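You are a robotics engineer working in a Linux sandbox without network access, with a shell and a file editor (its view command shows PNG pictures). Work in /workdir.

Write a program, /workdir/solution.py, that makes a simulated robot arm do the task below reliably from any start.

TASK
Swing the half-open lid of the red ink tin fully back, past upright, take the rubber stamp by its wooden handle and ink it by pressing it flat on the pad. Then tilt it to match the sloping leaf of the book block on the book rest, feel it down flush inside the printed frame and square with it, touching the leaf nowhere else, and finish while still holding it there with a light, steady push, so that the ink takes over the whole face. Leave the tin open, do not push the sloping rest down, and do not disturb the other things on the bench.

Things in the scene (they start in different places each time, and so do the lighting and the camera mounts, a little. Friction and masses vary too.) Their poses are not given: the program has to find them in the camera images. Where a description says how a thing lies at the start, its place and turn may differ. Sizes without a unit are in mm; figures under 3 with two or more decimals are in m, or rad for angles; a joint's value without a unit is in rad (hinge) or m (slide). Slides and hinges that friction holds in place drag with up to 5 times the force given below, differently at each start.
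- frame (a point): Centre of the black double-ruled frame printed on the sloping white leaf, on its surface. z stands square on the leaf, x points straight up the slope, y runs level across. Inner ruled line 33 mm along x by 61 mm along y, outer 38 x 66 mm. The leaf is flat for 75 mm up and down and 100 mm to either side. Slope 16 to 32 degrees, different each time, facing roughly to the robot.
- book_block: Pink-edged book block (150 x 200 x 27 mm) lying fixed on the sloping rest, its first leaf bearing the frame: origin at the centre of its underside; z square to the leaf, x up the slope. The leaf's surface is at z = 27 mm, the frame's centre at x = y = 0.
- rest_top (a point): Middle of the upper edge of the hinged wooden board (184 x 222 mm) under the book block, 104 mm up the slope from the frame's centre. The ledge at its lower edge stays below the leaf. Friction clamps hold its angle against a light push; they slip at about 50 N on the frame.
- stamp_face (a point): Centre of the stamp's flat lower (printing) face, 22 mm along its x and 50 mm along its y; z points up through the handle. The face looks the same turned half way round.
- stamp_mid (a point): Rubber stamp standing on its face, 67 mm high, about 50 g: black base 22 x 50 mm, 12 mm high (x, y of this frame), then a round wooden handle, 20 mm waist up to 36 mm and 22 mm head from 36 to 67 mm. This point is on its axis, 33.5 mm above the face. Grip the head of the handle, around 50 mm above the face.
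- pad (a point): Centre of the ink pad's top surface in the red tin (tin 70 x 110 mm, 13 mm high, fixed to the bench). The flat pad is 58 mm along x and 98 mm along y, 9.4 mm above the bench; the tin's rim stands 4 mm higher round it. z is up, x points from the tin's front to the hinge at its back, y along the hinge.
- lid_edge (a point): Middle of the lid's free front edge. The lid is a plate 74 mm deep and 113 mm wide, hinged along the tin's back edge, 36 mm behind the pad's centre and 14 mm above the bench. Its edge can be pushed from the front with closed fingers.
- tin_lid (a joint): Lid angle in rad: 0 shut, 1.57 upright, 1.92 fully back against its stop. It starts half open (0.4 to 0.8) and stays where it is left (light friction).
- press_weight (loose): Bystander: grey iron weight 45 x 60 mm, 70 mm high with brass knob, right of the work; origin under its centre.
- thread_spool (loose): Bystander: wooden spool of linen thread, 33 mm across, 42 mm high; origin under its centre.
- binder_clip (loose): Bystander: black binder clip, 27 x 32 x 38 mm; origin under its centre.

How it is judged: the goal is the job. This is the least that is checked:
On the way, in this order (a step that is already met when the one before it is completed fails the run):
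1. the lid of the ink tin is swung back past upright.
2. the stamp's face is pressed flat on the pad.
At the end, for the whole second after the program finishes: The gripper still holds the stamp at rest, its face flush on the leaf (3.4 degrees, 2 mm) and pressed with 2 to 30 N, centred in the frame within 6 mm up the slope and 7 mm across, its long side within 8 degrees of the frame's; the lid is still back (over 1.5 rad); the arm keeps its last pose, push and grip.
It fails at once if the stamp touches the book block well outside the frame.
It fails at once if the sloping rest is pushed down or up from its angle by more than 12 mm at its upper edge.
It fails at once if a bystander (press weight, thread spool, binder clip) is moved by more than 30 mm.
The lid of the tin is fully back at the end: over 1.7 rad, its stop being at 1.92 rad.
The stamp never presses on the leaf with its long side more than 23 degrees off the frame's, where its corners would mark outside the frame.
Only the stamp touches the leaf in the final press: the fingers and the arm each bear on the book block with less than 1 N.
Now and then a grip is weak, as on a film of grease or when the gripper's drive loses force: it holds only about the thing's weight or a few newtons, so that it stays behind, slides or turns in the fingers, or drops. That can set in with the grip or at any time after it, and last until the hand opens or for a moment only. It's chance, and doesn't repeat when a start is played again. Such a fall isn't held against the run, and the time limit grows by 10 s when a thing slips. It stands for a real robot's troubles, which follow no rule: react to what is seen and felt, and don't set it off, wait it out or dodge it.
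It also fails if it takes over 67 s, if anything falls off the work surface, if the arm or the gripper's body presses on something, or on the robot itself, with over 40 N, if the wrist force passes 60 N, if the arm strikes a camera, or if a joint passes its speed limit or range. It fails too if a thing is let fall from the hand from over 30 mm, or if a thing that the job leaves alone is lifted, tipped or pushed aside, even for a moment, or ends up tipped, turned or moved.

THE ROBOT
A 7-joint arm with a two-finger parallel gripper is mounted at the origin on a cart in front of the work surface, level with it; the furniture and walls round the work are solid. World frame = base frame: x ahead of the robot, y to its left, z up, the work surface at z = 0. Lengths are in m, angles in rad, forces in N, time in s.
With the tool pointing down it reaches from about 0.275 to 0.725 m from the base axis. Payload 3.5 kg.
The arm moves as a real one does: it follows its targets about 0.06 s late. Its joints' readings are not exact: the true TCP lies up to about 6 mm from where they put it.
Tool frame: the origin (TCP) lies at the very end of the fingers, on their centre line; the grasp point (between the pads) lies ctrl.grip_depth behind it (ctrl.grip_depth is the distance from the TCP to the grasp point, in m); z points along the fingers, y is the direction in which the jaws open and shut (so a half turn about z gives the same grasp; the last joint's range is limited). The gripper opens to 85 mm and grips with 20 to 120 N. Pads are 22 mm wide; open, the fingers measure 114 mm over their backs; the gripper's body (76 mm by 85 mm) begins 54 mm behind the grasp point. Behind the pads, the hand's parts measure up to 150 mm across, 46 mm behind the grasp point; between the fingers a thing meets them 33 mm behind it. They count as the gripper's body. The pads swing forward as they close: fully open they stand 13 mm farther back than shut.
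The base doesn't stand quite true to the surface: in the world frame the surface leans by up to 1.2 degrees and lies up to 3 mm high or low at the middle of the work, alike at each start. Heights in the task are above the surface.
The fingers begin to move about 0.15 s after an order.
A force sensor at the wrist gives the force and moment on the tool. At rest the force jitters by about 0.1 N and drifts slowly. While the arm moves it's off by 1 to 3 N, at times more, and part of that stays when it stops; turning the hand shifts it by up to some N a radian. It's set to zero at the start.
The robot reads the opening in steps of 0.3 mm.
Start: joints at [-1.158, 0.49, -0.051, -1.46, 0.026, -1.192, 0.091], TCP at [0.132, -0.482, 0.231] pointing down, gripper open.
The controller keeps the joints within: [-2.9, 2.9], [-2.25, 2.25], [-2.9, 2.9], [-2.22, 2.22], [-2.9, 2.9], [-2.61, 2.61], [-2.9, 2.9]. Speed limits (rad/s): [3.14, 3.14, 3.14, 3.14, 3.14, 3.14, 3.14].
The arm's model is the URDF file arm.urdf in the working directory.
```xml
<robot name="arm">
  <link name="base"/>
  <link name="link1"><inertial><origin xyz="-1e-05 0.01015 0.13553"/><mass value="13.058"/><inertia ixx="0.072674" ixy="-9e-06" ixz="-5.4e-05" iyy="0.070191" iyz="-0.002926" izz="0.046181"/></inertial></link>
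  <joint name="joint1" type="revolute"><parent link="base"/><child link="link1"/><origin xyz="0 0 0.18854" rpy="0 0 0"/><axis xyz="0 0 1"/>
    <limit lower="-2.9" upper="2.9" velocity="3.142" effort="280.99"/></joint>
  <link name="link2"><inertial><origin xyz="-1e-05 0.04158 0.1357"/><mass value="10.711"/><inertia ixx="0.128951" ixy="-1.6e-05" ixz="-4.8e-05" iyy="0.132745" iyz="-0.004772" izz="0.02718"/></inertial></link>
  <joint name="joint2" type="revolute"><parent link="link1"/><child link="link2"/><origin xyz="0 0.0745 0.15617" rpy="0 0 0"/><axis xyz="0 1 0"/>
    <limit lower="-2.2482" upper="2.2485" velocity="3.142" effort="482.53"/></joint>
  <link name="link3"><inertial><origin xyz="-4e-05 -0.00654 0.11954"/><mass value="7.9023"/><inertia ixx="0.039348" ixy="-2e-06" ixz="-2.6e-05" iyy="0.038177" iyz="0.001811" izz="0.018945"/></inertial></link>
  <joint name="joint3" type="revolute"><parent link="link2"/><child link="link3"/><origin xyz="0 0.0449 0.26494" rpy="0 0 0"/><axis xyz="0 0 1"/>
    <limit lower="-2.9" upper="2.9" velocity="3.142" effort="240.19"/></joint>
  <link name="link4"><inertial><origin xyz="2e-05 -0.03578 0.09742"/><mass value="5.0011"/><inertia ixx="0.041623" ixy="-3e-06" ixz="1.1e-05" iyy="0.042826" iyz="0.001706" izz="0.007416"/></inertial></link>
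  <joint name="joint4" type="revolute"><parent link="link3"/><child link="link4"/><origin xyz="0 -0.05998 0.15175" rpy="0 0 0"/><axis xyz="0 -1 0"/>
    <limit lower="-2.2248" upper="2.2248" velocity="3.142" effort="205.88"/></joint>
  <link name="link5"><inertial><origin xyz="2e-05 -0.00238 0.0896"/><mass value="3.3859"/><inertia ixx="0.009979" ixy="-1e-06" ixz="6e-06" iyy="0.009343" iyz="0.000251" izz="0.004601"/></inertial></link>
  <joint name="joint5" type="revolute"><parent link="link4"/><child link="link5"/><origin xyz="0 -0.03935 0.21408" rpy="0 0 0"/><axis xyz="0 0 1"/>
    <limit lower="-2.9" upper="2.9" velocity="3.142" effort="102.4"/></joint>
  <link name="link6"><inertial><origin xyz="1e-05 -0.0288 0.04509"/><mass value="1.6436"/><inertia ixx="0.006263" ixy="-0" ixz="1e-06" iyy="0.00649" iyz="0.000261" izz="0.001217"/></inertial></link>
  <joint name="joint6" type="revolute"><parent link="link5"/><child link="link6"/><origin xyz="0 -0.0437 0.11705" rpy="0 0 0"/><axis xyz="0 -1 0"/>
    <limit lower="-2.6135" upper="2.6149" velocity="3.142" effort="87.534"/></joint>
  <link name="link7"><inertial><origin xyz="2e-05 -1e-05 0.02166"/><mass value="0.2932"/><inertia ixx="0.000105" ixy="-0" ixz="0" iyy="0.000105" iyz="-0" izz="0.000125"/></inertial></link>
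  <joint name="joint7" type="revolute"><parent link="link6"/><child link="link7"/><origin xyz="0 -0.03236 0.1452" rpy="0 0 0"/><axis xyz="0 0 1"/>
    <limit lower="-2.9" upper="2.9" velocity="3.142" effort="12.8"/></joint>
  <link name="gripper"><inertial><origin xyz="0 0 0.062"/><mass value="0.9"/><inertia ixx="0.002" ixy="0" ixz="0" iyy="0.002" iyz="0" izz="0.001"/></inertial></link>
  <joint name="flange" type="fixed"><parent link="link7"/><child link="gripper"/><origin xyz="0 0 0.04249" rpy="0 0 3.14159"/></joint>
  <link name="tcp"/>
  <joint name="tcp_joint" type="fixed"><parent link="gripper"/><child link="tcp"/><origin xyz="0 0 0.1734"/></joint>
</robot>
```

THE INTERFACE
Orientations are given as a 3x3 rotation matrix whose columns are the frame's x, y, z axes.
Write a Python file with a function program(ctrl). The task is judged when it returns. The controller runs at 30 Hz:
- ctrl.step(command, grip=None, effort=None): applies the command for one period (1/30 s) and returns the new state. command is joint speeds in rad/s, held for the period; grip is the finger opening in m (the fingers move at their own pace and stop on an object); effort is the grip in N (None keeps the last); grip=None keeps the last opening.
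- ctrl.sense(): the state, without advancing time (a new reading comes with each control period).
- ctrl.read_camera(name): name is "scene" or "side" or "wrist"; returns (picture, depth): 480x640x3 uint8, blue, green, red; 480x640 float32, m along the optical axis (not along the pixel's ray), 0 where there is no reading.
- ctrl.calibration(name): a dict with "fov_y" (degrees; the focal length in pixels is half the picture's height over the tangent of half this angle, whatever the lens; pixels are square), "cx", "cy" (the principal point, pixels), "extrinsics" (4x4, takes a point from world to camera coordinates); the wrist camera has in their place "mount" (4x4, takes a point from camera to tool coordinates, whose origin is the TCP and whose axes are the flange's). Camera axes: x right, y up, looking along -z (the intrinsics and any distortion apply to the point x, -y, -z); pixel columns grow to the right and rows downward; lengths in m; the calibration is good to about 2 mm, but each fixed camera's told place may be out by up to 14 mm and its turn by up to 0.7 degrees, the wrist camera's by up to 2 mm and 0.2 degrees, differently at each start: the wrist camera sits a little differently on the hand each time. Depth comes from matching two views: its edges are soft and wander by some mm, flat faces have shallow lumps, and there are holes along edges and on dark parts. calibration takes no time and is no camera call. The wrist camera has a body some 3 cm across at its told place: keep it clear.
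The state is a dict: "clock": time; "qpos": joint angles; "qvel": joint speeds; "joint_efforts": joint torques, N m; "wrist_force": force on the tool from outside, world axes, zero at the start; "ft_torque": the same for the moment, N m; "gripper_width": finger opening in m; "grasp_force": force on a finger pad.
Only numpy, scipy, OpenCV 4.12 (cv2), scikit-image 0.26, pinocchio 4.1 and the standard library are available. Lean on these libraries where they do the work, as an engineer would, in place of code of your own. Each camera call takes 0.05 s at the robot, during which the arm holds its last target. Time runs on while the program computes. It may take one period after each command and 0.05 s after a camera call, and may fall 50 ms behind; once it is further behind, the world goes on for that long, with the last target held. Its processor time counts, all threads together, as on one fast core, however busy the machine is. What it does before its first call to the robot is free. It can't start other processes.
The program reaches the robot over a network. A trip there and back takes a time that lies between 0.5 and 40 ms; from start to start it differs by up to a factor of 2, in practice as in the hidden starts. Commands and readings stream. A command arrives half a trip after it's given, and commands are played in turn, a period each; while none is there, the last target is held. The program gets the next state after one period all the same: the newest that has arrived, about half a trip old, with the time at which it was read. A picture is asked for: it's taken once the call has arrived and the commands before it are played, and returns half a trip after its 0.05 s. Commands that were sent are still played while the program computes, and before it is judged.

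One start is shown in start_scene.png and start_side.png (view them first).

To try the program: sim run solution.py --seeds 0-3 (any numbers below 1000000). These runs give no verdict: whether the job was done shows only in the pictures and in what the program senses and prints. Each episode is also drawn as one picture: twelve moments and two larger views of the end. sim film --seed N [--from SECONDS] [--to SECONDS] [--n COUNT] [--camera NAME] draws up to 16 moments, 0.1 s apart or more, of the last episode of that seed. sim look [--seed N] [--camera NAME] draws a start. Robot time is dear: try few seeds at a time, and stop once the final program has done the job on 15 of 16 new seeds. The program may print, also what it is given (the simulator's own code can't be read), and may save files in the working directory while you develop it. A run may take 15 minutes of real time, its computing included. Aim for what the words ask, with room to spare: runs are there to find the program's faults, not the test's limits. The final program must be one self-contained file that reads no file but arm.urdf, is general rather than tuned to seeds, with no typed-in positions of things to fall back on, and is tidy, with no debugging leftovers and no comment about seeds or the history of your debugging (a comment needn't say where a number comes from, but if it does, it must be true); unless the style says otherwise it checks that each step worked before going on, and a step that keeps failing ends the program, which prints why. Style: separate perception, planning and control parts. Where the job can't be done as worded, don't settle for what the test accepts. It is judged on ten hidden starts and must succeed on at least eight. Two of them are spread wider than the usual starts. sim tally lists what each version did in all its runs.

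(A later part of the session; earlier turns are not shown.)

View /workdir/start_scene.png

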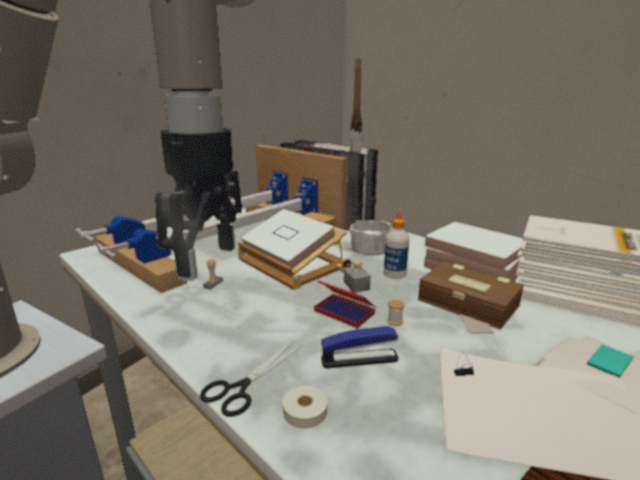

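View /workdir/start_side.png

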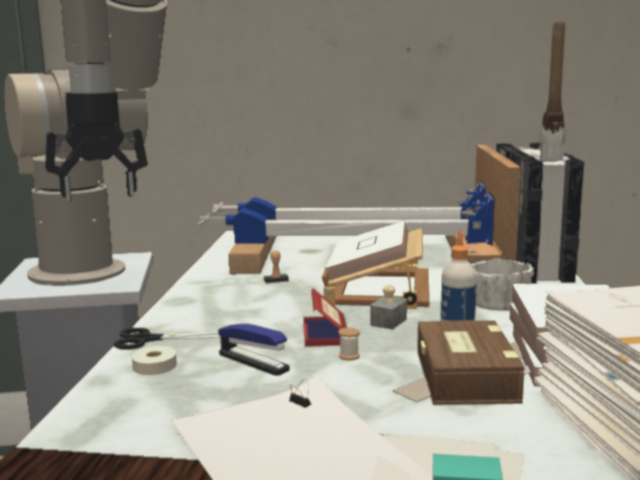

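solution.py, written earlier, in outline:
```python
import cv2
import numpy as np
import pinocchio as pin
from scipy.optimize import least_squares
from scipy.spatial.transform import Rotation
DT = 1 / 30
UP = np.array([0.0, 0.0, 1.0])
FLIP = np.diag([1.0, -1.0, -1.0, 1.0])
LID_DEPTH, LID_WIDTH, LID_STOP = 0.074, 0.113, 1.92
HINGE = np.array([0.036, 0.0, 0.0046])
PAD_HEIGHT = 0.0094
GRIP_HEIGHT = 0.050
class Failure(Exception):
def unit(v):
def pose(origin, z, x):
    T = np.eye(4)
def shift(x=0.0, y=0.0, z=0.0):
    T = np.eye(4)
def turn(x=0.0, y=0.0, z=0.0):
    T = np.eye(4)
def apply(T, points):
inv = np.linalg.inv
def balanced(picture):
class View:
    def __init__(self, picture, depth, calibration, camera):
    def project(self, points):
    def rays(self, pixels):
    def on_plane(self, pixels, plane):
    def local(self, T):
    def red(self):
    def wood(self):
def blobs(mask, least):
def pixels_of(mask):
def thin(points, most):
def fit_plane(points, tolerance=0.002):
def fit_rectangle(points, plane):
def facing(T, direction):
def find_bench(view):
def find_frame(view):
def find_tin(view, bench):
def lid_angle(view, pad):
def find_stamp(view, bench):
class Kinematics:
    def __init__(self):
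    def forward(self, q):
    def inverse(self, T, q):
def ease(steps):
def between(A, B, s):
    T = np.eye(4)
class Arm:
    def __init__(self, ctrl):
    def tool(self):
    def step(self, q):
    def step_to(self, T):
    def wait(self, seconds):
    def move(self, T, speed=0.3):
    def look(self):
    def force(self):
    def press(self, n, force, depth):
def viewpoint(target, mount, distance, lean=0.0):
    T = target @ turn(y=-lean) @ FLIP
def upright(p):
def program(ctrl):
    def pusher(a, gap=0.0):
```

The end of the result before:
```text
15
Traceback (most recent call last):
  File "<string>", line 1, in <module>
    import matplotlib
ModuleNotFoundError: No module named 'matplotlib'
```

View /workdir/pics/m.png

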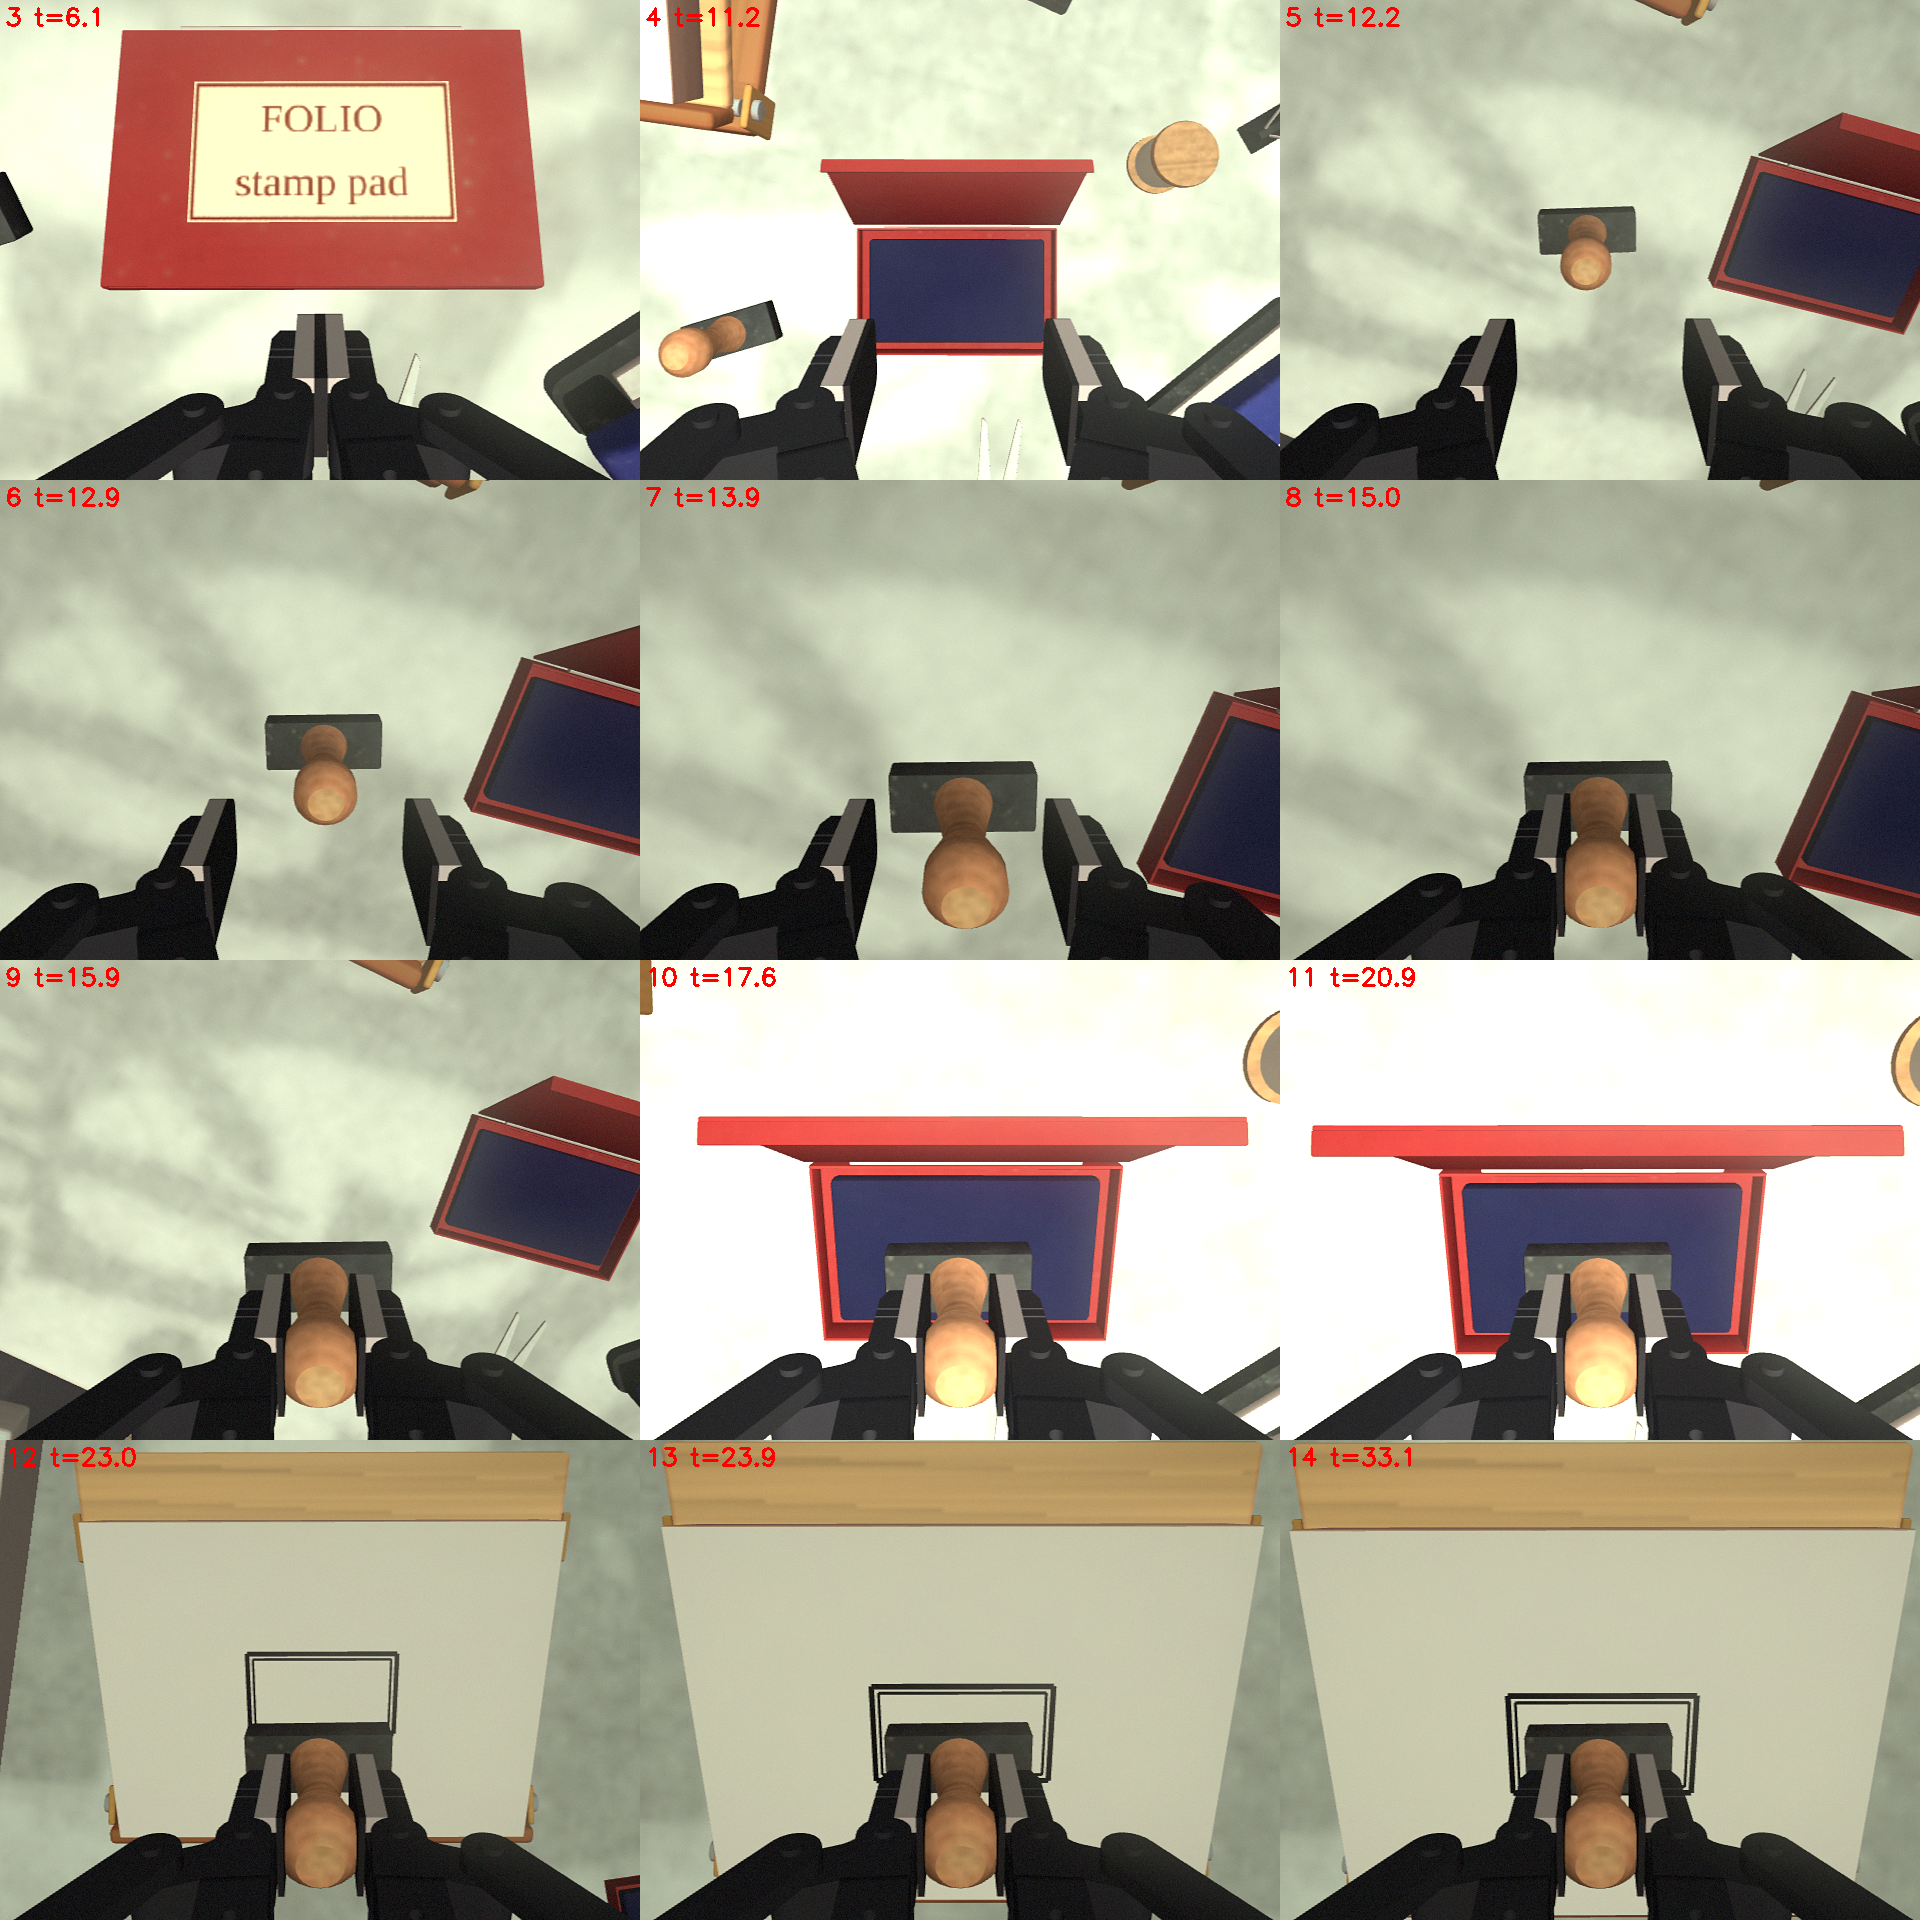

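```bash
cd /workdir; cat > dev/f.py <<'E'
import sys;sys.path.insert(0,'.')
from solution import *
import pickle
np.set_printoptions(precision=3,suppress=True,linewidth=200)
log,pics=pickle.load(open(sys.argv[1],'rb'));K=Kinematics()
a,b,st=float(sys.argv[2]),float(sys.argv[3]),int(sys.argv[4]);T0=None
for v,g,s in log[::st]:
    if a<=s['clock']<=b:
        T=K.forward(s['qpos']);R=T[:3,:3]
        if T0 is None:T0=T
        F=T@shift(z=.0313);F0=T0@shift(z=.0313)
        print('%.2f'%s['clock'],((inv(F0)@F)[:3,3]*1e3).round(2),np.degrees(pin.log3(T0[:3,:3].T@R)).round(2),'F',(R.T@s['wrist_force']).round(1),'M',R.T@s['ft_torque'],'w %.1f g %.1f'%(s['gripper_width']*1e3,s['grasp_force']))
E
f=data/r_6085584.pkl; python3 dev/f.py $f 6 10.6 4;echo; python3 dev/f.py $f 13.8 15.6 2; echo; python3 dev/f.py $f 17.5 21 2; echo;python3 dev/f.py $f 23.9 27 2; echo; python3 dev/f.py $f 26.8 34 3
```

```text
6.01 [0. 0. 0.] [-0.  0.  0.] F [ 0.3 -0.3 -0.3] M [-0.019  0.037 -0.005] w 0.0 g 0.0
6.22 [ 0.06  0.31 -0.77] [-0.05  0.04  0.02] F [ 0.1 -0.8 -0. ] M [ 0.021  0.005 -0.002] w 0.0 g 0.0
6.36 [ 0.33  0.5  -0.95] [-0.06  0.05  0.13] F [-0.4 -0.9  0.6] M [ 0.034 -0.029 -0.   ] w 0.0 g 0.0
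6.49 [ 5.87  1.73 -2.77] [-0.21  0.18  0.15] F [ 0.2 -0.1  0.2] M [ 0.01   0.015 -0.003] w 0.0 g 0.0
6.62 [10.96  1.11 -2.03] [-0.16  0.14  0.08] F [ 0.5 -0.6  0. ] M [ 0.02   0.025 -0.008] w 0.0 g 0.0
6.76 [11.64  0.77 -1.53] [-0.1   0.06  0.1 ] F [-2.1  0.2 -1.4] M [-0.124 -0.402  0.002] w 0.0 g 1.0
6.89 [11.72  0.7  -1.53] [-0.09  0.06  0.09] F [-3.5  1.2 -2. ] M [-0.295 -0.677  0.007] w 0.0 g 1.7
7.03 [11.84  0.53 -1.79] [-0.05  0.02  0.09] F [-4.4  2.7 -1.6] M [-0.632 -0.822  0.03 ] w 0.0 g 2.1
7.16 [12.45  0.39 -3.04] [-0.   -0.05  0.11] F [-5.1  3.7 -1.4] M [-0.886 -0.979  0.048] w 0.0 g 2.5
7.29 [14.42  0.4  -6.65] [ 0.   -0.07  0.12] F [-5.   4.3 -1.8] M [-0.857 -0.98   0.038] w 0.0 g 2.5
7.42 [ 17.84   0.46 -11.91] [-0.   -0.07  0.13] F [-5.5  3.9 -2.4] M [-0.853 -1.038  0.045] w 0.0 g 2.6
7.56 [ 22.91   0.52 -18.25] [-0.01 -0.06  0.13] F [-5.2  4.  -2.8] M [-0.841 -0.964  0.036] w 0.0 g 2.5
7.69 [ 30.19  -0.26 -24.74] [ 0.05 -0.02  0.09] F [-3.1  2.3 -1.5] M [-0.434 -0.554  0.011] w 0.0 g 1.4
7.83 [ 39.67  -1.04 -31.58] [0.07 0.09 0.02] F [-1.4 -0.5  0. ] M [-0.118 -0.201  0.002] w 0.0 g 0.5
7.96 [ 49.86  -0.46 -39.38] [-0.07  0.24 -0.04] F [-0.4 -1.   0.2] M [ 0.056 -0.164 -0.008] w 0.0 g 0.4
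8.09 [ 59.03  -0.16 -43.43] [-0.08  0.21 -0.02] F [-0.9 -0.4  0.5] M [-0.028 -0.156 -0.009] w 0.0 g 0.4
8.22 [ 67.99  -0.17 -45.42] [-0.06  0.17 -0.01] F [-1.  -0.3  0.4] M [-0.022 -0.164  0.002] w 0.0 g 0.4
8.36 [ 76.22  -0.15 -45.74] [-0.05  0.15 -0.01] F [-0.9 -0.  -0.7] M [-0.041 -0.147  0.001] w 0.0 g 0.4
8.49 [ 82.36  -0.3  -45.24] [-0.03  0.14 -0.01] F [-0.2 -0.5 -0.3] M [-0.028 -0.093 -0.008] w 0.0 g 0.3
8.62 [ 86.6   -0.31 -44.68] [-0.02  0.13  0.  ] F [-0.1 -0.5 -0.4] M [ 0.002 -0.072 -0.007] w 0.0 g 0.2
8.76 [ 89.58  -0.3  -44.14] [-0.02  0.13 -0.  ] F [-0.1 -0.5 -0.5] M [ 0.021 -0.056 -0.012] w 0.0 g 0.2
8.89 [ 91.04  -0.24 -43.83] [-0.03  0.13  0.01] F [-0.2 -0.3 -0.2] M [ 0.029 -0.025  0.   ] w 0.0 g 0.1
9.03 [ 91.49  -0.22 -43.77] [-0.03  0.13  0.01] F [-0.2 -0.7 -0. ] M [ 0.054 -0.038 -0.005] w 0.0 g 0.1
9.16 [ 91.47  -0.18 -43.78] [-0.03  0.13  0.01] F [-0.2 -0.6 -0.1] M [ 0.038 -0.024 -0.007] w 0.0 g 0.1
9.29 [ 91.49  -0.17 -43.8 ] [-0.03  0.13  0.01] F [-0.4 -0.9 -0. ] M [ 0.043 -0.023 -0.009] w 0.0 g 0.1
9.43 [ 92.18  -0.04 -43.77] [-0.04  0.13  0.04] F [-0.7 -0.9  0.1] M [ 0.067 -0.083 -0.014] w 0.0 g 0.2
9.56 [ 94.11   0.01 -43.2 ] [-0.06  0.14 -0.  ] F [ 0.  -0.5 -0.6] M [-0.    -0.043 -0.004] w 0.0 g 0.2
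9.69 [ 95.46  -0.09 -42.59] [-0.04  0.14  0.01] F [ 0.  -0.5 -0.4] M [ 0.011 -0.048 -0.015] w 0.0 g 0.1
9.82 [ 96.88  -0.1  -42.09] [-0.04  0.14  0.01] F [-0.3 -0.5 -0.5] M [-0.005 -0.05  -0.003] w 0.0 g 0.1
9.96 [ 98.28  -0.14 -41.5 ] [-0.04  0.13  0.  ] F [-0.5 -0.4 -0.4] M [ 0.002 -0.044 -0.012] w 0.0 g 0.1
10.09 [ 98.62  -0.   -41.04] [-0.03  0.03  0.03] F [-3.9 -1.5 -3.8] M [ 0.222 -0.769 -0.023] w -0.0 g 2.0
10.22 [ 98.77   0.13 -40.61] [-0.02 -0.03  0.02] F [-6.1 -1.6 -5.8] M [ 0.259 -1.19  -0.024] w -0.0 g 3.1
10.36 [ 94.6   -1.24 -38.81] [-0.03  0.13 -0.27] F [ 1.2 -0.8  0.3] M [ 0.039  0.069 -0.009] w 0.0 g 0.0
10.49 [ 84.58  -0.93 -40.06] [ 0.03  0.   -0.03] F [-0.9 -0.4  0.1] M [ 0.009 -0.089 -0.01 ] w 0.0 g 0.0

13.82 [-0.  0.  0.] [ 0.  0. -0.] F [ 0.5 -0.2  0.1] M [ 0.001  0.013 -0.012] w 49.9 g 0.0
13.97 [ 0.07  0.02 -0.18] [-0.01  0.01  0.  ] F [ 0.4 -0.4  0. ] M [ 0.026 -0.006 -0.017] w 49.9 g 0.0
14.04 [ 0.14  0.19 -0.41] [-0.03  0.03  0.01] F [ 0.3 -0.4 -0.2] M [ 0.008  0.01  -0.012] w 49.9 g 0.0
14.11 [ 0.27  0.23 -0.55] [-0.05  0.04  0.  ] F [ 0.2 -0.5 -0.1] M [ 0.008  0.014 -0.013] w 49.9 g 0.0
14.18 [ 0.25  0.28 -0.62] [-0.05  0.04  0.01] F [ 0.3 -0.6  0.2] M [ 0.004  0.013 -0.01 ] w 44.0 g 0.0
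14.24 [ 0.27  0.29 -0.66] [-0.05  0.05  0.  ] F [ 0.3 -0.7  0.1] M [ 0.008  0.001 -0.016] w 34.2 g 0.0
14.31 [ 0.3   0.32 -0.68] [-0.06  0.05  0.  ] F [ 0.4 -0.6  0.1] M [ 0.01   0.003 -0.012] w 24.1 g 0.0
14.38 [ 0.25  0.29 -0.68] [-0.05  0.05  0.01] F [ 0.1 -0.8 -0.3] M [ 0.028  0.025 -0.009] w 18.1 g 58.5
14.44 [ 0.22  0.14 -0.65] [-0.05  0.04 -0.  ] F [ 0.3 -0.8  0.3] M [ 0.028  0.046 -0.007] w 17.8 g 58.4
14.51 [ 0.14  0.09 -0.63] [-0.04  0.04  0.  ] F [ 0.6 -1.1 -0.3] M [ 0.073  0.073 -0.007] w 17.8 g 58.4
14.57 [ 0.17  0.08 -0.63] [-0.04  0.04  0.  ] F [ 0.5 -0.9 -0.1] M [ 0.055  0.062 -0.019] w 17.8 g 58.4
14.64 [ 0.14  0.1  -0.63] [-0.04  0.04  0.01] F [ 0.5 -1.1 -0.3] M [ 0.082  0.07  -0.013] w 17.8 g 58.4
14.71 [ 0.04  0.14 -0.65] [-0.04  0.04  0.02] F [ 0.6 -1.3 -0.8] M [ 0.171  0.092 -0.007] w 17.8 g 58.4
14.78 [ 0.02  0.17 -0.64] [-0.04  0.04  0.03] F [ 0.8 -1.5 -1. ] M [ 0.199  0.109 -0.02 ] w 17.8 g 58.4
14.84 [ 0.    0.16 -0.64] [-0.04  0.04  0.03] F [ 0.7 -1.5 -1.5] M [ 0.212  0.114 -0.009] w 17.8 g 58.4
14.91 [-0.02  0.18 -0.65] [-0.04  0.04  0.03] F [ 0.6 -1.6 -1.5] M [ 0.217  0.119 -0.015] w 17.8 g 58.4
15.06 [-0.02  0.18 -0.65] [-0.04  0.04  0.03] F [ 1.  -1.6 -1.3] M [ 0.237  0.117 -0.013] w 17.8 g 58.4
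15.12 [-0.01  0.24 -0.76] [-0.05  0.05  0.03] F [ 0.4 -0.2  1. ] M [-0.03   0.025 -0.001] w 17.8 g 58.4
15.19 [-1.3  -0.91 -3.04] [ 0.1  -0.09  0.05] F [0.3 0.1 2.9] M [-0.04   0.046 -0.013] w 17.8 g 58.4
15.26 [ -3.6   -2.86 -11.37] [ 0.34 -0.36  0.06] F [-0.1 -1.5  3.2] M [ 0.071 -0.028 -0.008] w 17.8 g 58.4
15.32 [ -3.98  -2.63 -27.07] [ 0.32 -0.39  0.06] F [ 0.3 -0.3  2.9] M [ 0.002  0.016 -0.013] w 17.8 g 58.4
15.39 [ -3.69  -1.74 -47.87] [ 0.21 -0.32  0.1 ] F [0.7 0.  0.6] M [ 0.014  0.018 -0.006] w 17.8 g 58.4
15.46 [ -3.38  -0.57 -70.83] [ 0.04 -0.22  0.15] F [-0.2 -0.6  0.2] M [ 0.011  0.019 -0.006] w 17.8 g 58.4
15.53 [ -2.97   0.61 -92.36] [-0.15 -0.1   0.19] F [-0.2 -1.2 -1. ] M [ 0.018  0.005 -0.011] w 17.8 g 58.4
15.59 [  -2.53    1.65 -109.44] [-0.31  0.01  0.22] F [-0.3 -0.7 -1. ] M [ 0.015  0.008 -0.01 ] w 17.8 g 58.4

17.63 [0. 0. 0.] [ 0. -0.  0.] F [ 0.3 -0.6  0.7] M [ 0.015  0.021 -0.006] w 17.8 g 58.4
17.70 [ 0.04  0.33 -0.1 ] [-0.03  0.02  0.01] F [ 0.2 -0.7  0.7] M [ 0.011 -0.011 -0.019] w 17.8 g 58.4
17.77 [ 0.33  0.4  -0.21] [-0.04  0.04  0.01] F [ 0.  -0.4  0.6] M [ 0.016  0.005 -0.015] w 17.8 g 58.4
17.83 [ 0.36  0.38 -0.17] [-0.04  0.04  0.  ] F [ 0.1 -0.8  0.6] M [ 0.02   0.013 -0.005] w 17.8 g 58.4
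17.90 [ 0.19  0.58 -0.26] [-0.06  0.04  0.02] F [ 0.2 -0.7  0.7] M [ 0.011 -0.001 -0.011] w 17.8 g 58.4
17.97 [ 0.03  0.78 -0.3 ] [-0.07  0.04  0.04] F [ 0.3 -0.7  0.5] M [ 0.013  0.005 -0.015] w 17.8 g 58.4
18.03 [-0.1   0.92 -0.31] [-0.07  0.04  0.06] F [ 0.1 -0.5  0.5] M [ 0.015  0.002 -0.007] w 17.8 g 58.4
18.10 [ 0.14  1.16 -0.31] [-0.1   0.07  0.06] F [ 0.4 -0.6  0.5] M [ 0.013  0.011 -0.008] w 17.8 g 58.4
18.17 [ 0.47  1.48 -0.3 ] [-0.15  0.13  0.07] F [ 0.1 -0.5  0.4] M [ 0.008  0.004 -0.012] w 17.8 g 58.4
18.23 [ 0.73  1.79 -0.3 ] [-0.19  0.17  0.07] F [ 0.1 -0.6  0.3] M [ 0.026  0.01  -0.008] w 17.8 g 58.4
18.30 [0.82 2.06 0.13] [-0.22  0.17  0.06] F [ 0.3 -0.5  0.3] M [-0.001  0.017 -0.01 ] w 17.8 g 58.4
18.37 [0.67 1.89 1.15] [-0.18  0.14  0.06] F [ 0.3 -0.4  0.4] M [ 0.017 -0.    -0.   ] w 17.8 g 58.4
18.43 [0.62 1.83 2.05] [-0.16  0.12  0.06] F [ 0.  -0.3  0.6] M [ 0.012  0.009 -0.007] w 17.8 g 58.4
18.50 [0.61 1.83 2.83] [-0.15  0.11  0.07] F [-0.1 -0.4  0.3] M [ 0.019  0.015 -0.005] w 17.8 g 58.4
18.57 [0.63 1.79 3.48] [-0.15  0.11  0.06] F [-0.1 -0.3  0.1] M [ 0.007  0.022 -0.008] w 17.8 g 58.4
18.63 [0.35 1.49 4.28] [-0.11  0.08  0.06] F [ 0.3 -0.6  0.5] M [ 0.013  0.012 -0.001] w 17.8 g 58.4
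18.70 [0.11 1.23 5.03] [-0.09  0.05  0.06] F [ 0.3 -0.4  0.4] M [ 0.01   0.008 -0.015] w 17.8 g 58.4
18.77 [0.   1.14 5.66] [-0.08  0.04  0.06] F [ 0.3 -0.7  0.4] M [ 0.013 -0.001 -0.009] w 17.8 g 58.4
18.83 [-0.02  1.07  6.25] [-0.07  0.04  0.06] F [-0.1 -0.6  0.4] M [ 0.016  0.01  -0.01 ] w 17.8 g 58.4
18.90 [-0.05  1.01  6.81] [-0.06  0.03  0.06] F [ 0.3 -0.2  0.2] M [0.01  0.015 0.005] w 17.8 g 58.4
18.97 [-0.08  0.95  7.39] [-0.06  0.03  0.07] F [ 0.2 -0.3  0.5] M [ 0.018  0.014 -0.004] w 17.8 g 58.4
19.03 [-0.1   0.89  7.96] [-0.05  0.03  0.07] F [ 0.  -0.1  0.3] M [ 0.006  0.011 -0.008] w 17.8 g 58.4
19.10 [-0.15  0.85  8.47] [-0.04  0.02  0.07] F [ 0.3 -2.3 -7.1] M [ 0.274  0.019 -0.002] w 17.8 g 59.7
19.17 [-0.02  0.94  8.51] [-0.06  0.03  0.06] F [-0.6 -3.1 -8.5] M [ 0.594 -0.134 -0.002] w 17.8 g 59.1
19.23 [0.01 0.98 8.53] [-0.07  0.03  0.06] F [-0.4 -3.5 -8.8] M [ 0.648 -0.128  0.004] w 17.8 g 59.0
19.30 [-0.01  1.01  8.53] [-0.07  0.03  0.07] F [-0.5 -3.7 -8.9] M [ 0.681 -0.109 -0.003] w 17.8 g 59.0
19.37 [0.03 0.99 8.53] [-0.07  0.03  0.06] F [-0.5 -3.4 -8.9] M [ 0.651 -0.133  0.013] w 17.8 g 59.0
19.43 [0.01 1.02 8.53] [-0.07  0.03  0.07] F [-0.5 -3.8 -9.1] M [ 0.679 -0.137  0.002] w 17.8 g 59.0
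19.50 [0.02 1.   8.53] [-0.07  0.03  0.07] F [-0.6 -3.7 -9.1] M [ 0.649 -0.142 -0.003] w 17.8 g 59.0
19.57 [0.01 1.   8.53] [-0.07  0.03  0.07] F [-0.4 -3.7 -9.1] M [ 0.683 -0.136  0.005] w 17.8 g 59.0
19.63 [0.02 1.01 8.53] [-0.08  0.03  0.07] F [-0.5 -3.6 -8.8] M [ 0.658 -0.143  0.002] w 17.8 g 59.0
19.70 [-0.    1.02  8.53] [-0.08  0.03  0.07] F [-0.3 -3.6 -9. ] M [ 0.684 -0.126  0.002] w 17.8 g 59.0
19.77 [0.01 1.02 8.52] [-0.08  0.03  0.07] F [-0.5 -3.6 -8.7] M [ 0.657 -0.131  0.014] w 17.8 g 59.0
19.83 [-0.    1.01  8.54] [-0.07  0.03  0.07] F [-0.4 -3.7 -8.7] M [ 0.668 -0.139  0.006] w 17.8 g 59.0
19.90 [0.01 1.01 8.53] [-0.07  0.03  0.07] F [-0.5 -3.7 -8.8] M [ 0.674 -0.127  0.008] w 17.8 g 59.0
19.97 [0.01 0.99 8.55] [-0.07  0.03  0.07] F [-0.3 -3.9 -9. ] M [ 0.675 -0.135  0.019] w 17.8 g 59.0
20.03 [0.01 1.02 8.53] [-0.08  0.03  0.07] F [-0.5 -3.6 -9.1] M [ 0.679 -0.134  0.011] w 17.8 g 59.0
20.10 [0.01 1.01 8.53] [-0.08  0.03  0.07] F [-0.4 -3.7 -8.7] M [ 0.678 -0.128  0.017] w 17.8 g 59.0
20.17 [-0.    1.01  8.53] [-0.07  0.03  0.07] F [-0.5 -3.7 -8.8] M [ 0.671 -0.133 -0.   ] w 17.8 g 59.0
20.23 [0.01 1.   8.53] [-0.07  0.03  0.07] F [-0.3 -3.8 -8.8] M [ 0.675 -0.126  0.012] w 17.8 g 59.0
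20.30 [0.   1.   8.53] [-0.07  0.03  0.07] F [-0.5 -3.7 -8.8] M [ 0.683 -0.127  0.008] w 17.8 g 59.0
20.37 [0.01 1.01 8.53] [-0.07  0.03  0.07] F [-0.4 -3.5 -9. ] M [ 0.685 -0.136 -0.005] w 17.8 g 59.0
20.43 [-0.    1.01  8.53] [-0.07  0.03  0.07] F [-0.5 -3.7 -8.9] M [ 0.677 -0.14   0.006] w 17.8 g 59.0
20.50 [0.01 1.01 8.53] [-0.08  0.03  0.07] F [-0.4 -3.7 -9. ] M [ 0.681 -0.144  0.008] w 17.8 g 59.0
20.57 [0.03 1.04 8.54] [-0.08  0.03  0.07] F [-0.6 -3.8 -9.3] M [ 0.726 -0.157  0.005] w 17.8 g 58.9
20.63 [0.07 1.05 8.53] [-0.08  0.04  0.07] F [-0.6 -4.  -9.4] M [ 0.737 -0.168  0.013] w 17.8 g 59.0
20.70 [0.07 1.06 8.52] [-0.08  0.04  0.07] F [-0.6 -4.1 -9.4] M [ 0.747 -0.165 -0.   ] w 17.8 g 59.0
20.77 [0.08 1.05 8.53] [-0.08  0.04  0.07] F [-0.5 -3.9 -9.5] M [ 0.732 -0.17   0.005] w 17.8 g 58.9
20.92 [0.06 1.06 8.53] [-0.08  0.04  0.07] F [-0.7 -4.  -9.3] M [ 0.728 -0.174  0.01 ] w 17.8 g 58.9
20.98 [0.07 1.05 8.53] [-0.08  0.04  0.07] F [-0.7 -4.  -9.5] M [ 0.732 -0.165  0.014] w 17.8 g 58.9

23.96 [ 0.  0. -0.] [-0.  0.  0.] F [-0.1 -0.5  0.7] M [ 0.011 -0.374 -0.01 ] w 17.8 g 58.5
24.02 [ 0.13 -0.03 -0.13] [0.   0.02 0.01] F [-0.1 -0.6  0.5] M [ 0.012 -0.363 -0.004] w 17.8 g 58.5
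24.09 [ 0.19 -0.03 -0.2 ] [0.   0.03 0.01] F [-0.1 -0.5  0.4] M [ 0.013 -0.364 -0.01 ] w 17.8 g 58.5
24.16 [ 0.23 -0.01 -0.24] [0.   0.03 0.01] F [-0.3 -0.3  0.3] M [ 0.013 -0.372 -0.003] w 17.8 g 58.5
24.23 [ 0.24 -0.02 -0.26] [0.   0.03 0.01] F [-0.2 -0.5  0.3] M [ 0.013 -0.364 -0.001] w 17.8 g 58.5
24.29 [ 0.26 -0.02 -0.28] [0.   0.03 0.01] F [-0.3 -0.3  0.4] M [ 0.01  -0.362 -0.012] w 17.8 g 58.5
24.36 [ 0.28 -0.04 -0.29] [0.   0.04 0.01] F [-0.2 -0.3  0.5] M [ 0.01  -0.372 -0.004] w 17.8 g 58.5
24.43 [ 0.41 -0.24 -0.22] [ 0.02  0.05 -0.01] F [-0.2 -0.4  0.6] M [ 0.021 -0.38   0.001] w 17.8 g 58.5
24.49 [ 0.94 -0.23 -0.2 ] [ 0.    0.12 -0.02] F [ 0.1 -0.6  0.6] M [ 0.019 -0.356 -0.007] w 17.8 g 58.5
24.56 [ 1.24 -0.02 -0.09] [-0.02  0.17 -0.02] F [-0.2 -0.4  0.2] M [ 0.014 -0.36  -0.005] w 17.8 g 58.5
24.62 [ 0.84 -0.12  0.73] [-0.01  0.12 -0.02] F [-0.6 -0.7  0.6] M [ 0.026 -0.371 -0.004] w 17.8 g 58.5
24.69 [ 0.37 -0.15  1.66] [0.01 0.07 0.01] F [-0.2 -0.6  0.6] M [ 0.016 -0.365 -0.01 ] w 17.8 g 58.5
24.76 [-0.05 -0.2   2.54] [0.02 0.02 0.01] F [-0.2 -0.7  0.7] M [ 0.017 -0.375 -0.008] w 17.8 g 58.5
24.82 [ 0.07 -0.24  3.2 ] [0.02 0.03 0.  ] F [-0.1 -0.6  0.5] M [ 0.012 -0.358 -0.003] w 17.8 g 58.5
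24.89 [ 0.24 -0.27  3.78] [ 0.01  0.04 -0.01] F [-0.1 -0.3  0.3] M [ 0.008 -0.357 -0.002] w 17.8 g 58.5
24.96 [ 0.18 -0.21  4.36] [ 0.01  0.03 -0.01] F [ 0.2 -0.6  0.4] M [ 0.015 -0.358 -0.004] w 17.8 g 58.5
25.02 [ 0.13 -0.16  4.92] [ 0.01  0.02 -0.01] F [ 0.1 -0.5  0.3] M [ 0.008 -0.366  0.003] w 17.8 g 58.5
25.09 [ 0.1  -0.13  5.48] [ 0.    0.02 -0.01] F [ 0.3 -0.3  0.3] M [ 0.004 -0.369 -0.006] w 17.8 g 58.5
25.16 [ 0.08 -0.18  6.03] [0.01 0.02 0.01] F [ 0.1 -0.5  0.4] M [ 0.013 -0.358 -0.009] w 17.8 g 58.5
25.23 [ 0.09 -0.19  6.58] [0.02 0.02 0.01] F [-0.2 -0.3  0.2] M [ 0.002 -0.372  0.002] w 17.8 g 58.5
25.29 [ 0.15 -0.36  7.17] [ 0.03  0.02 -0.01] F [ 0.1 -0.6  0.2] M [ 0.009 -0.348 -0.007] w 17.8 g 58.5
25.36 [ 0.16 -0.3   7.7 ] [ 0.02  0.02 -0.01] F [-0.1 -0.6  0.3] M [ 0.018 -0.365 -0.008] w 17.8 g 58.5
25.43 [ 0.33 -0.3   7.84] [ 0.02  0.03 -0.01] F [-1.4 -2.6 -9.5] M [ 0.377 -0.627 -0.   ] w 17.8 g 59.3
25.49 [ 0.49 -0.23  7.93] [ 0.01  0.04 -0.01] F [ -2.1  -3.4 -14.9] M [ 0.603 -0.782 -0.001] w 17.8 g 59.4
25.56 [ 0.54 -0.24  7.94] [ 0.01  0.05 -0.02] F [ -1.9  -3.1 -14.3] M [ 0.538 -0.768 -0.001] w 17.8 g 59.3
25.62 [ 0.56 -0.25  7.93] [ 0.01  0.05 -0.02] F [ -2.   -3.  -14.3] M [ 0.532 -0.781  0.014] w 17.8 g 59.3
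25.69 [ 0.56 -0.24  7.93] [ 0.01  0.05 -0.02] F [ -2.   -3.2 -14.3] M [ 0.545 -0.785  0.002] w 17.8 g 59.3
25.76 [ 0.56 -0.25  7.93] [ 0.01  0.05 -0.02] F [ -2.   -3.  -14.5] M [ 0.522 -0.783  0.006] w 17.8 g 59.3
25.82 [ 0.56 -0.25  7.92] [ 0.01  0.05 -0.02] F [ -2.   -3.  -14.4] M [ 0.536 -0.78  -0.002] w 17.8 g 59.3
25.89 [ 0.56 -0.25  7.92] [ 0.01  0.05 -0.02] F [ -2.   -3.2 -14.4] M [ 0.538 -0.783 -0.004] w 17.8 g 59.3
25.96 [ 0.56 -0.25  7.93] [ 0.01  0.05 -0.02] F [ -2.1  -3.2 -14.3] M [ 0.525 -0.782  0.008] w 17.8 g 59.3
26.02 [ 0.54 -0.25  7.93] [ 0.01  0.05 -0.02] F [ -2.1  -3.2 -14.3] M [ 0.536 -0.776 -0.002] w 17.8 g 59.3
26.09 [ 0.56 -0.24  7.92] [ 0.01  0.05 -0.02] F [ -2.   -3.1 -14.5] M [ 0.538 -0.786  0.002] w 17.8 g 59.3
26.16 [ 0.56 -0.25  7.93] [ 0.01  0.05 -0.02] F [ -1.9  -3.  -14.3] M [ 0.534 -0.771  0.011] w 17.8 g 59.3
26.23 [ 0.55 -0.26  7.93] [ 0.01  0.05 -0.02] F [ -2.1  -3.1 -14.5] M [ 0.53  -0.785  0.011] w 17.8 g 59.3
26.29 [ 0.58 -0.27  7.93] [ 0.01  0.05 -0.02] F [ -2.   -3.2 -14.4] M [ 0.529 -0.782  0.003] w 17.8 g 59.3
26.36 [ 0.57 -0.24  7.92] [ 0.01  0.05 -0.02] F [ -2.   -3.3 -14.2] M [ 0.534 -0.78   0.   ] w 17.8 g 59.3
26.43 [ 0.56 -0.25  7.93] [ 0.01  0.05 -0.02] F [ -2.1  -3.1 -14.4] M [ 0.534 -0.775 -0.002] w 17.8 g 59.3
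26.49 [ 0.56 -0.25  7.92] [ 0.01  0.05 -0.02] F [ -2.   -3.1 -14.3] M [ 0.541 -0.777  0.008] w 17.8 g 59.3
26.56 [ 0.57 -0.25  7.93] [ 0.01  0.05 -0.02] F [ -2.1  -3.1 -14.3] M [ 0.539 -0.775 -0.001] w 17.8 g 59.3
26.62 [ 0.47 -0.27  7.91] [ 0.01  0.04 -0.02] F [ -1.8  -2.7 -11.7] M [ 0.416 -0.705 -0.   ] w 17.8 g 59.2
26.69 [ 0.49 -0.28  7.87] [ 0.02  0.04 -0.02] F [ -1.7  -2.2 -10.2] M [ 0.353 -0.679  0.002] w 17.8 g 59.1
26.76 [ 0.5  -0.28  7.86] [ 0.02  0.04 -0.02] F [-1.6 -2.3 -9.6] M [ 0.348 -0.675 -0.001] w 17.8 g 59.1
26.82 [ 0.47 -0.28  7.86] [ 0.02  0.04 -0.02] F [-1.5 -2.2 -9.5] M [ 0.353 -0.674 -0.007] w 17.8 g 59.1
26.89 [ 0.47 -0.29  7.86] [ 0.02  0.04 -0.02] F [-1.6 -2.1 -9.7] M [ 0.345 -0.662 -0.004] w 17.8 g 59.1
26.96 [ 0.49 -0.29  7.86] [ 0.02  0.04 -0.02] F [-1.5 -2.2 -9.6] M [ 0.344 -0.671 -0.002] w 17.8 g 59.1

26.82 [0. 0. 0.] [-0.  0. -0.] F [-1.5 -2.2 -9.5] M [ 0.353 -0.674 -0.007] w 17.8 g 59.1
26.93 [ 0.02 -0.01 -0.01] [ 0.  0. -0.] F [-1.5 -2.2 -9.9] M [ 0.35  -0.681  0.013] w 17.8 g 59.1
27.02 [-0.09 -0.14  0.  ] [ 0.03 -0.01 -0.06] F [-1.1 -0.6 -8.6] M [-0.032 -0.618  0.011] w 17.8 g 59.2
27.12 [-0.33 -0.38 -0.  ] [ 0.26 -0.02 -0.07] F [-1.   0.2 -6.7] M [-0.131 -0.555  0.003] w 17.8 g 59.2
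27.23 [-0.07 -0.54 -0.07] [ 0.49 -0.   -0.08] F [-0.9  0.1 -4.7] M [-0.17  -0.554  0.023] w 17.8 g 59.3
27.32 [-0.16 -0.61 -0.11] [ 0.71 -0.01 -0.06] F [-0.7 -0.3 -3.8] M [-0.123 -0.501  0.017] w 17.8 g 59.3
27.43 [-0.14 -0.52 -0.2 ] [ 0.9  -0.01 -0.03] F [-0.6 -0.8 -3.7] M [-0.013 -0.487  0.004] w 17.8 g 59.1
27.52 [-0.06 -0.39 -0.3 ] [ 1.03  0.01 -0.01] F [-0.9 -1.  -3.8] M [ 0.087 -0.5    0.012] w 17.8 g 59.0
27.62 [ 0.03 -0.25 -0.37] [ 1.11  0.02 -0.  ] F [-0.7 -1.5 -3.8] M [ 0.181 -0.51   0.008] w 17.8 g 58.9
27.73 [ 0.14 -0.17 -0.41] [1.15 0.04 0.  ] F [-1.  -1.9 -3.8] M [ 0.244 -0.54   0.014] w 17.8 g 58.9
27.82 [ 0.15 -0.16 -0.38] [1.15 0.04 0.  ] F [-1.  -2.1 -5.7] M [ 0.277 -0.551  0.012] w 17.8 g 59.1
27.93 [ 0.08 -0.24 -0.24] [1.16 0.02 0.1 ] F [-1.  -3.3 -9.8] M [ 0.504 -0.568  0.007] w 17.8 g 59.4
28.02 [ 0.56 -0.23 -0.24] [1.09 0.05 0.16] F [-1.9 -3.5 -9.7] M [ 0.498 -0.756  0.018] w 17.8 g 59.3
28.12 [ 1.35 -0.33 -0.23] [0.95 0.1  0.14] F [ -2.3  -2.4 -10.5] M [ 0.318 -0.897  0.017] w 17.8 g 59.6
28.23 [ 1.2  -0.38 -0.12] [0.78 0.08 0.13] F [ -2.4  -2.8 -12.4] M [ 0.409 -0.925  0.006] w 17.8 g 59.6
28.32 [ 1.04 -0.34 -0.04] [0.56 0.06 0.13] F [ -2.5  -2.7 -13.8] M [ 0.425 -0.932  0.   ] w 17.8 g 59.6
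28.43 [ 0.89 -0.21  0.01] [0.32 0.04 0.13] F [ -2.9  -2.3 -15.3] M [ 0.419 -0.955 -0.009] w 17.8 g 59.6
28.52 [ 0.71 -0.08  0.05] [0.08 0.02 0.13] F [ -2.7  -2.2 -16.5] M [ 0.385 -0.968 -0.023] w 17.8 g 59.5
28.62 [0.53 0.1  0.07] [-0.17 -0.    0.14] F [ -2.8  -1.6 -17. ] M [ 0.339 -0.95  -0.002] w 17.8 g 59.4
28.73 [0.37 0.23 0.07] [-0.4  -0.02  0.14] F [ -2.8  -0.9 -15.3] M [ 0.192 -0.879 -0.017] w 17.8 g 59.1
28.82 [0.33 0.3  0.  ] [-0.61 -0.02  0.13] F [ -2.    0.1 -11.8] M [ 0.014 -0.79  -0.015] w 17.8 g 58.8
28.93 [ 0.3   0.41 -0.03] [-0.79 -0.02  0.12] F [ -1.9   0.6 -11. ] M [-0.071 -0.739 -0.026] w 17.8 g 58.7
29.02 [ 0.3   0.46 -0.05] [-0.93 -0.02  0.12] F [ -1.6   0.6 -10.6] M [-0.099 -0.725 -0.025] w 17.8 g 58.6
29.12 [ 0.32  0.5  -0.06] [-1.02 -0.02  0.12] F [ -1.6   0.8 -10.5] M [-0.117 -0.711 -0.024] w 17.8 g 58.6
29.23 [ 0.3   0.51 -0.07] [-1.06 -0.02  0.12] F [ -1.8   0.8 -10.5] M [-0.132 -0.694 -0.022] w 17.8 g 58.6
29.32 [ 0.28  0.53 -0.07] [-1.07 -0.02  0.12] F [ -1.7   1.  -10. ] M [-0.108 -0.703 -0.019] w 17.8 g 58.5
29.43 [ 0.29  0.54 -0.07] [-1.07 -0.02  0.02] F [ -1.6   1.  -10.3] M [-0.124 -0.702 -0.017] w 17.8 g 58.5
29.52 [-0.02  0.55 -0.03] [-1.   -0.02 -0.02] F [ -1.2   0.6 -10.3] M [-0.053 -0.592 -0.018] w 17.8 g 58.5
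29.62 [-0.58  0.65  0.01] [-0.86 -0.05 -0.01] F [ 0.3 -0.6 -8.8] M [ 0.18  -0.32  -0.003] w 17.8 g 58.4
29.73 [-0.5   0.45 -0.  ] [-0.67 -0.05 -0.01] F [-0.1 -0.8 -8.5] M [ 0.157 -0.394 -0.007] w 17.8 g 58.6
29.82 [-0.52  0.27  0.01] [-0.45 -0.05 -0.02] F [-0.2 -1.2 -8.1] M [ 0.234 -0.425  0.001] w 17.8 g 58.8
29.93 [-0.48  0.09  0.  ] [-0.2  -0.05 -0.02] F [-0.4 -1.7 -7.7] M [ 0.292 -0.429  0.005] w 17.8 g 58.9
30.02 [-0.52  0.05 -0.06] [ 0.01 -0.08  0.05] F [-0.2 -2.4 -4.9] M [ 0.489 -0.37  -0.01 ] w 17.8 g 58.6
30.12 [-0.24 -0.31 -0.33] [ 0.07 -0.24  0.11] F [ 0.  -0.8  0.2] M [ 0.04  -0.359  0.005] w 17.8 g 58.5
30.23 [-0.24  0.63 -0.22] [ 0.01 -0.47  0.12] F [-0.  -0.1  0.3] M [-0.003 -0.362 -0.002] w 17.8 g 58.5
30.32 [-0.25  0.58 -0.06] [ 0.01 -0.7   0.09] F [-1.2 -1.3 -6.9] M [ 0.143 -0.589 -0.   ] w 17.8 g 59.1
30.43 [-0.1   0.57 -0.03] [-0.   -0.86  0.07] F [-1.4 -0.7 -9.2] M [ 0.063 -0.68   0.001] w 17.8 g 59.2
30.52 [-0.06  0.55 -0.02] [-0.   -0.99  0.06] F [-1.8 -0.7 -9.7] M [ 0.047 -0.713  0.004] w 17.8 g 59.2
30.62 [-0.03  0.57 -0.04] [-0.01 -1.08  0.06] F [ -1.8  -0.7 -10. ] M [ 0.036 -0.714  0.004] w 17.8 g 59.2
30.73 [-0.02  0.56 -0.04] [-0.   -1.12  0.06] F [ -1.8  -0.7 -10. ] M [ 0.037 -0.722  0.003] w 17.8 g 59.2
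30.82 [-0.03  0.55 -0.02] [-0.   -1.12  0.06] F [-1.9 -1.  -9.8] M [ 0.036 -0.72   0.   ] w 17.8 g 59.2
30.93 [-0.01  0.56 -0.04] [-0.01 -1.12  0.06] F [ -1.9  -0.8 -10. ] M [ 0.059 -0.726  0.004] w 17.8 g 59.2
31.02 [ 0.73  0.71 -0.05] [-0.04 -1.    0.02] F [ -2.9  -2.  -13.8] M [ 0.333 -0.94   0.014] w 17.8 g 59.3
31.12 [0.49 0.75 0.11] [-0.05 -0.9  -0.04] F [ -3.5  -2.7 -21.8] M [ 0.47  -1.082  0.018] w 17.8 g 59.8
31.23 [0.44 0.6  0.09] [-0.05 -0.73 -0.06] F [ -2.9  -0.8 -17.5] M [ 0.073 -0.977  0.03 ] w 17.8 g 59.6
31.32 [0.42 0.44 0.01] [-0.06 -0.52 -0.09] F [ -2.6   0.8 -12.6] M [-0.248 -0.847  0.026] w 17.8 g 59.4
31.43 [0.28 0.45 0.01] [-0.05 -0.3  -0.09] F [ -2.    1.  -11.2] M [-0.261 -0.776  0.017] w 17.8 g 59.3
31.52 [0.23 0.46 0.  ] [-0.06 -0.06 -0.08] F [ -1.9   0.7 -10.1] M [-0.224 -0.743  0.018] w 17.8 g 59.2
31.62 [0.21 0.48 0.01] [-0.06  0.18 -0.08] F [-1.7  0.7 -9.5] M [-0.18  -0.709  0.023] w 17.8 g 59.2
31.73 [0.21 0.5  0.01] [-0.06  0.4  -0.07] F [-1.6  0.5 -9.6] M [-0.119 -0.661  0.025] w 17.8 g 59.1
31.82 [0.28 0.52 0.  ] [-0.06  0.62 -0.07] F [-1.2  0.  -9.3] M [-0.064 -0.601  0.026] w 17.8 g 59.1
31.93 [ 0.42  0.54 -0.03] [-0.07  0.8  -0.07] F [-0.8 -0.2 -8.7] M [ 0.002 -0.54   0.021] w 17.8 g 59.1
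32.02 [ 0.5   0.56 -0.04] [-0.07  0.95 -0.06] F [-0.6 -0.7 -8.8] M [ 0.06  -0.489  0.027] w 17.8 g 59.1
32.12 [ 0.58  0.56 -0.05] [-0.07  1.05 -0.06] F [-0.2 -0.8 -9.2] M [ 0.102 -0.458  0.028] w 17.8 g 59.1
32.23 [ 0.59  0.57 -0.05] [-0.07  1.09 -0.06] F [-0.3 -0.9 -9.5] M [ 0.116 -0.455  0.023] w 17.8 g 59.1
32.33 [ 0.6   0.57 -0.05] [-0.07  1.09 -0.06] F [-0.5 -0.8 -9.8] M [ 0.111 -0.46   0.031] w 17.8 g 59.1
32.42 [ 0.6   0.58 -0.04] [-0.07  1.09 -0.06] F [-0.3 -1.  -9.4] M [ 0.119 -0.462  0.035] w 17.8 g 59.1
32.52 [ 0.08  0.49 -0.1 ] [-0.05  1.    0.03] F [ 0.8  0.4 -7. ] M [-0.152 -0.231  0.009] w 17.8 g 59.0
32.62 [-0.18  0.39 -0.22] [-0.03  0.84  0.05] F [-0.2  0.1 -0.4] M [-0.084 -0.348 -0.   ] w 17.8 g 58.6
32.73 [-0.33  0.44 -0.19] [-0.01  0.64  0.08] F [ 0.1 -1.3 -2.6] M [ 0.229 -0.318 -0.008] w 17.8 g 58.6
32.83 [-0.03  0.38 -0.04] [-0.01  0.45  0.06] F [-0.3 -1.8 -7.2] M [ 0.281 -0.446 -0.002] w 17.8 g 59.1
32.92 [-0.1   0.39  0.02] [-0.01  0.2   0.05] F [ -1.   -1.7 -10.2] M [ 0.276 -0.59  -0.003] w 17.8 g 59.2
33.02 [0.06 0.4  0.02] [-0.01  0.08  0.03] F [ -1.6  -1.9 -10.9] M [ 0.309 -0.699  0.   ] w 17.8 g 59.2
```

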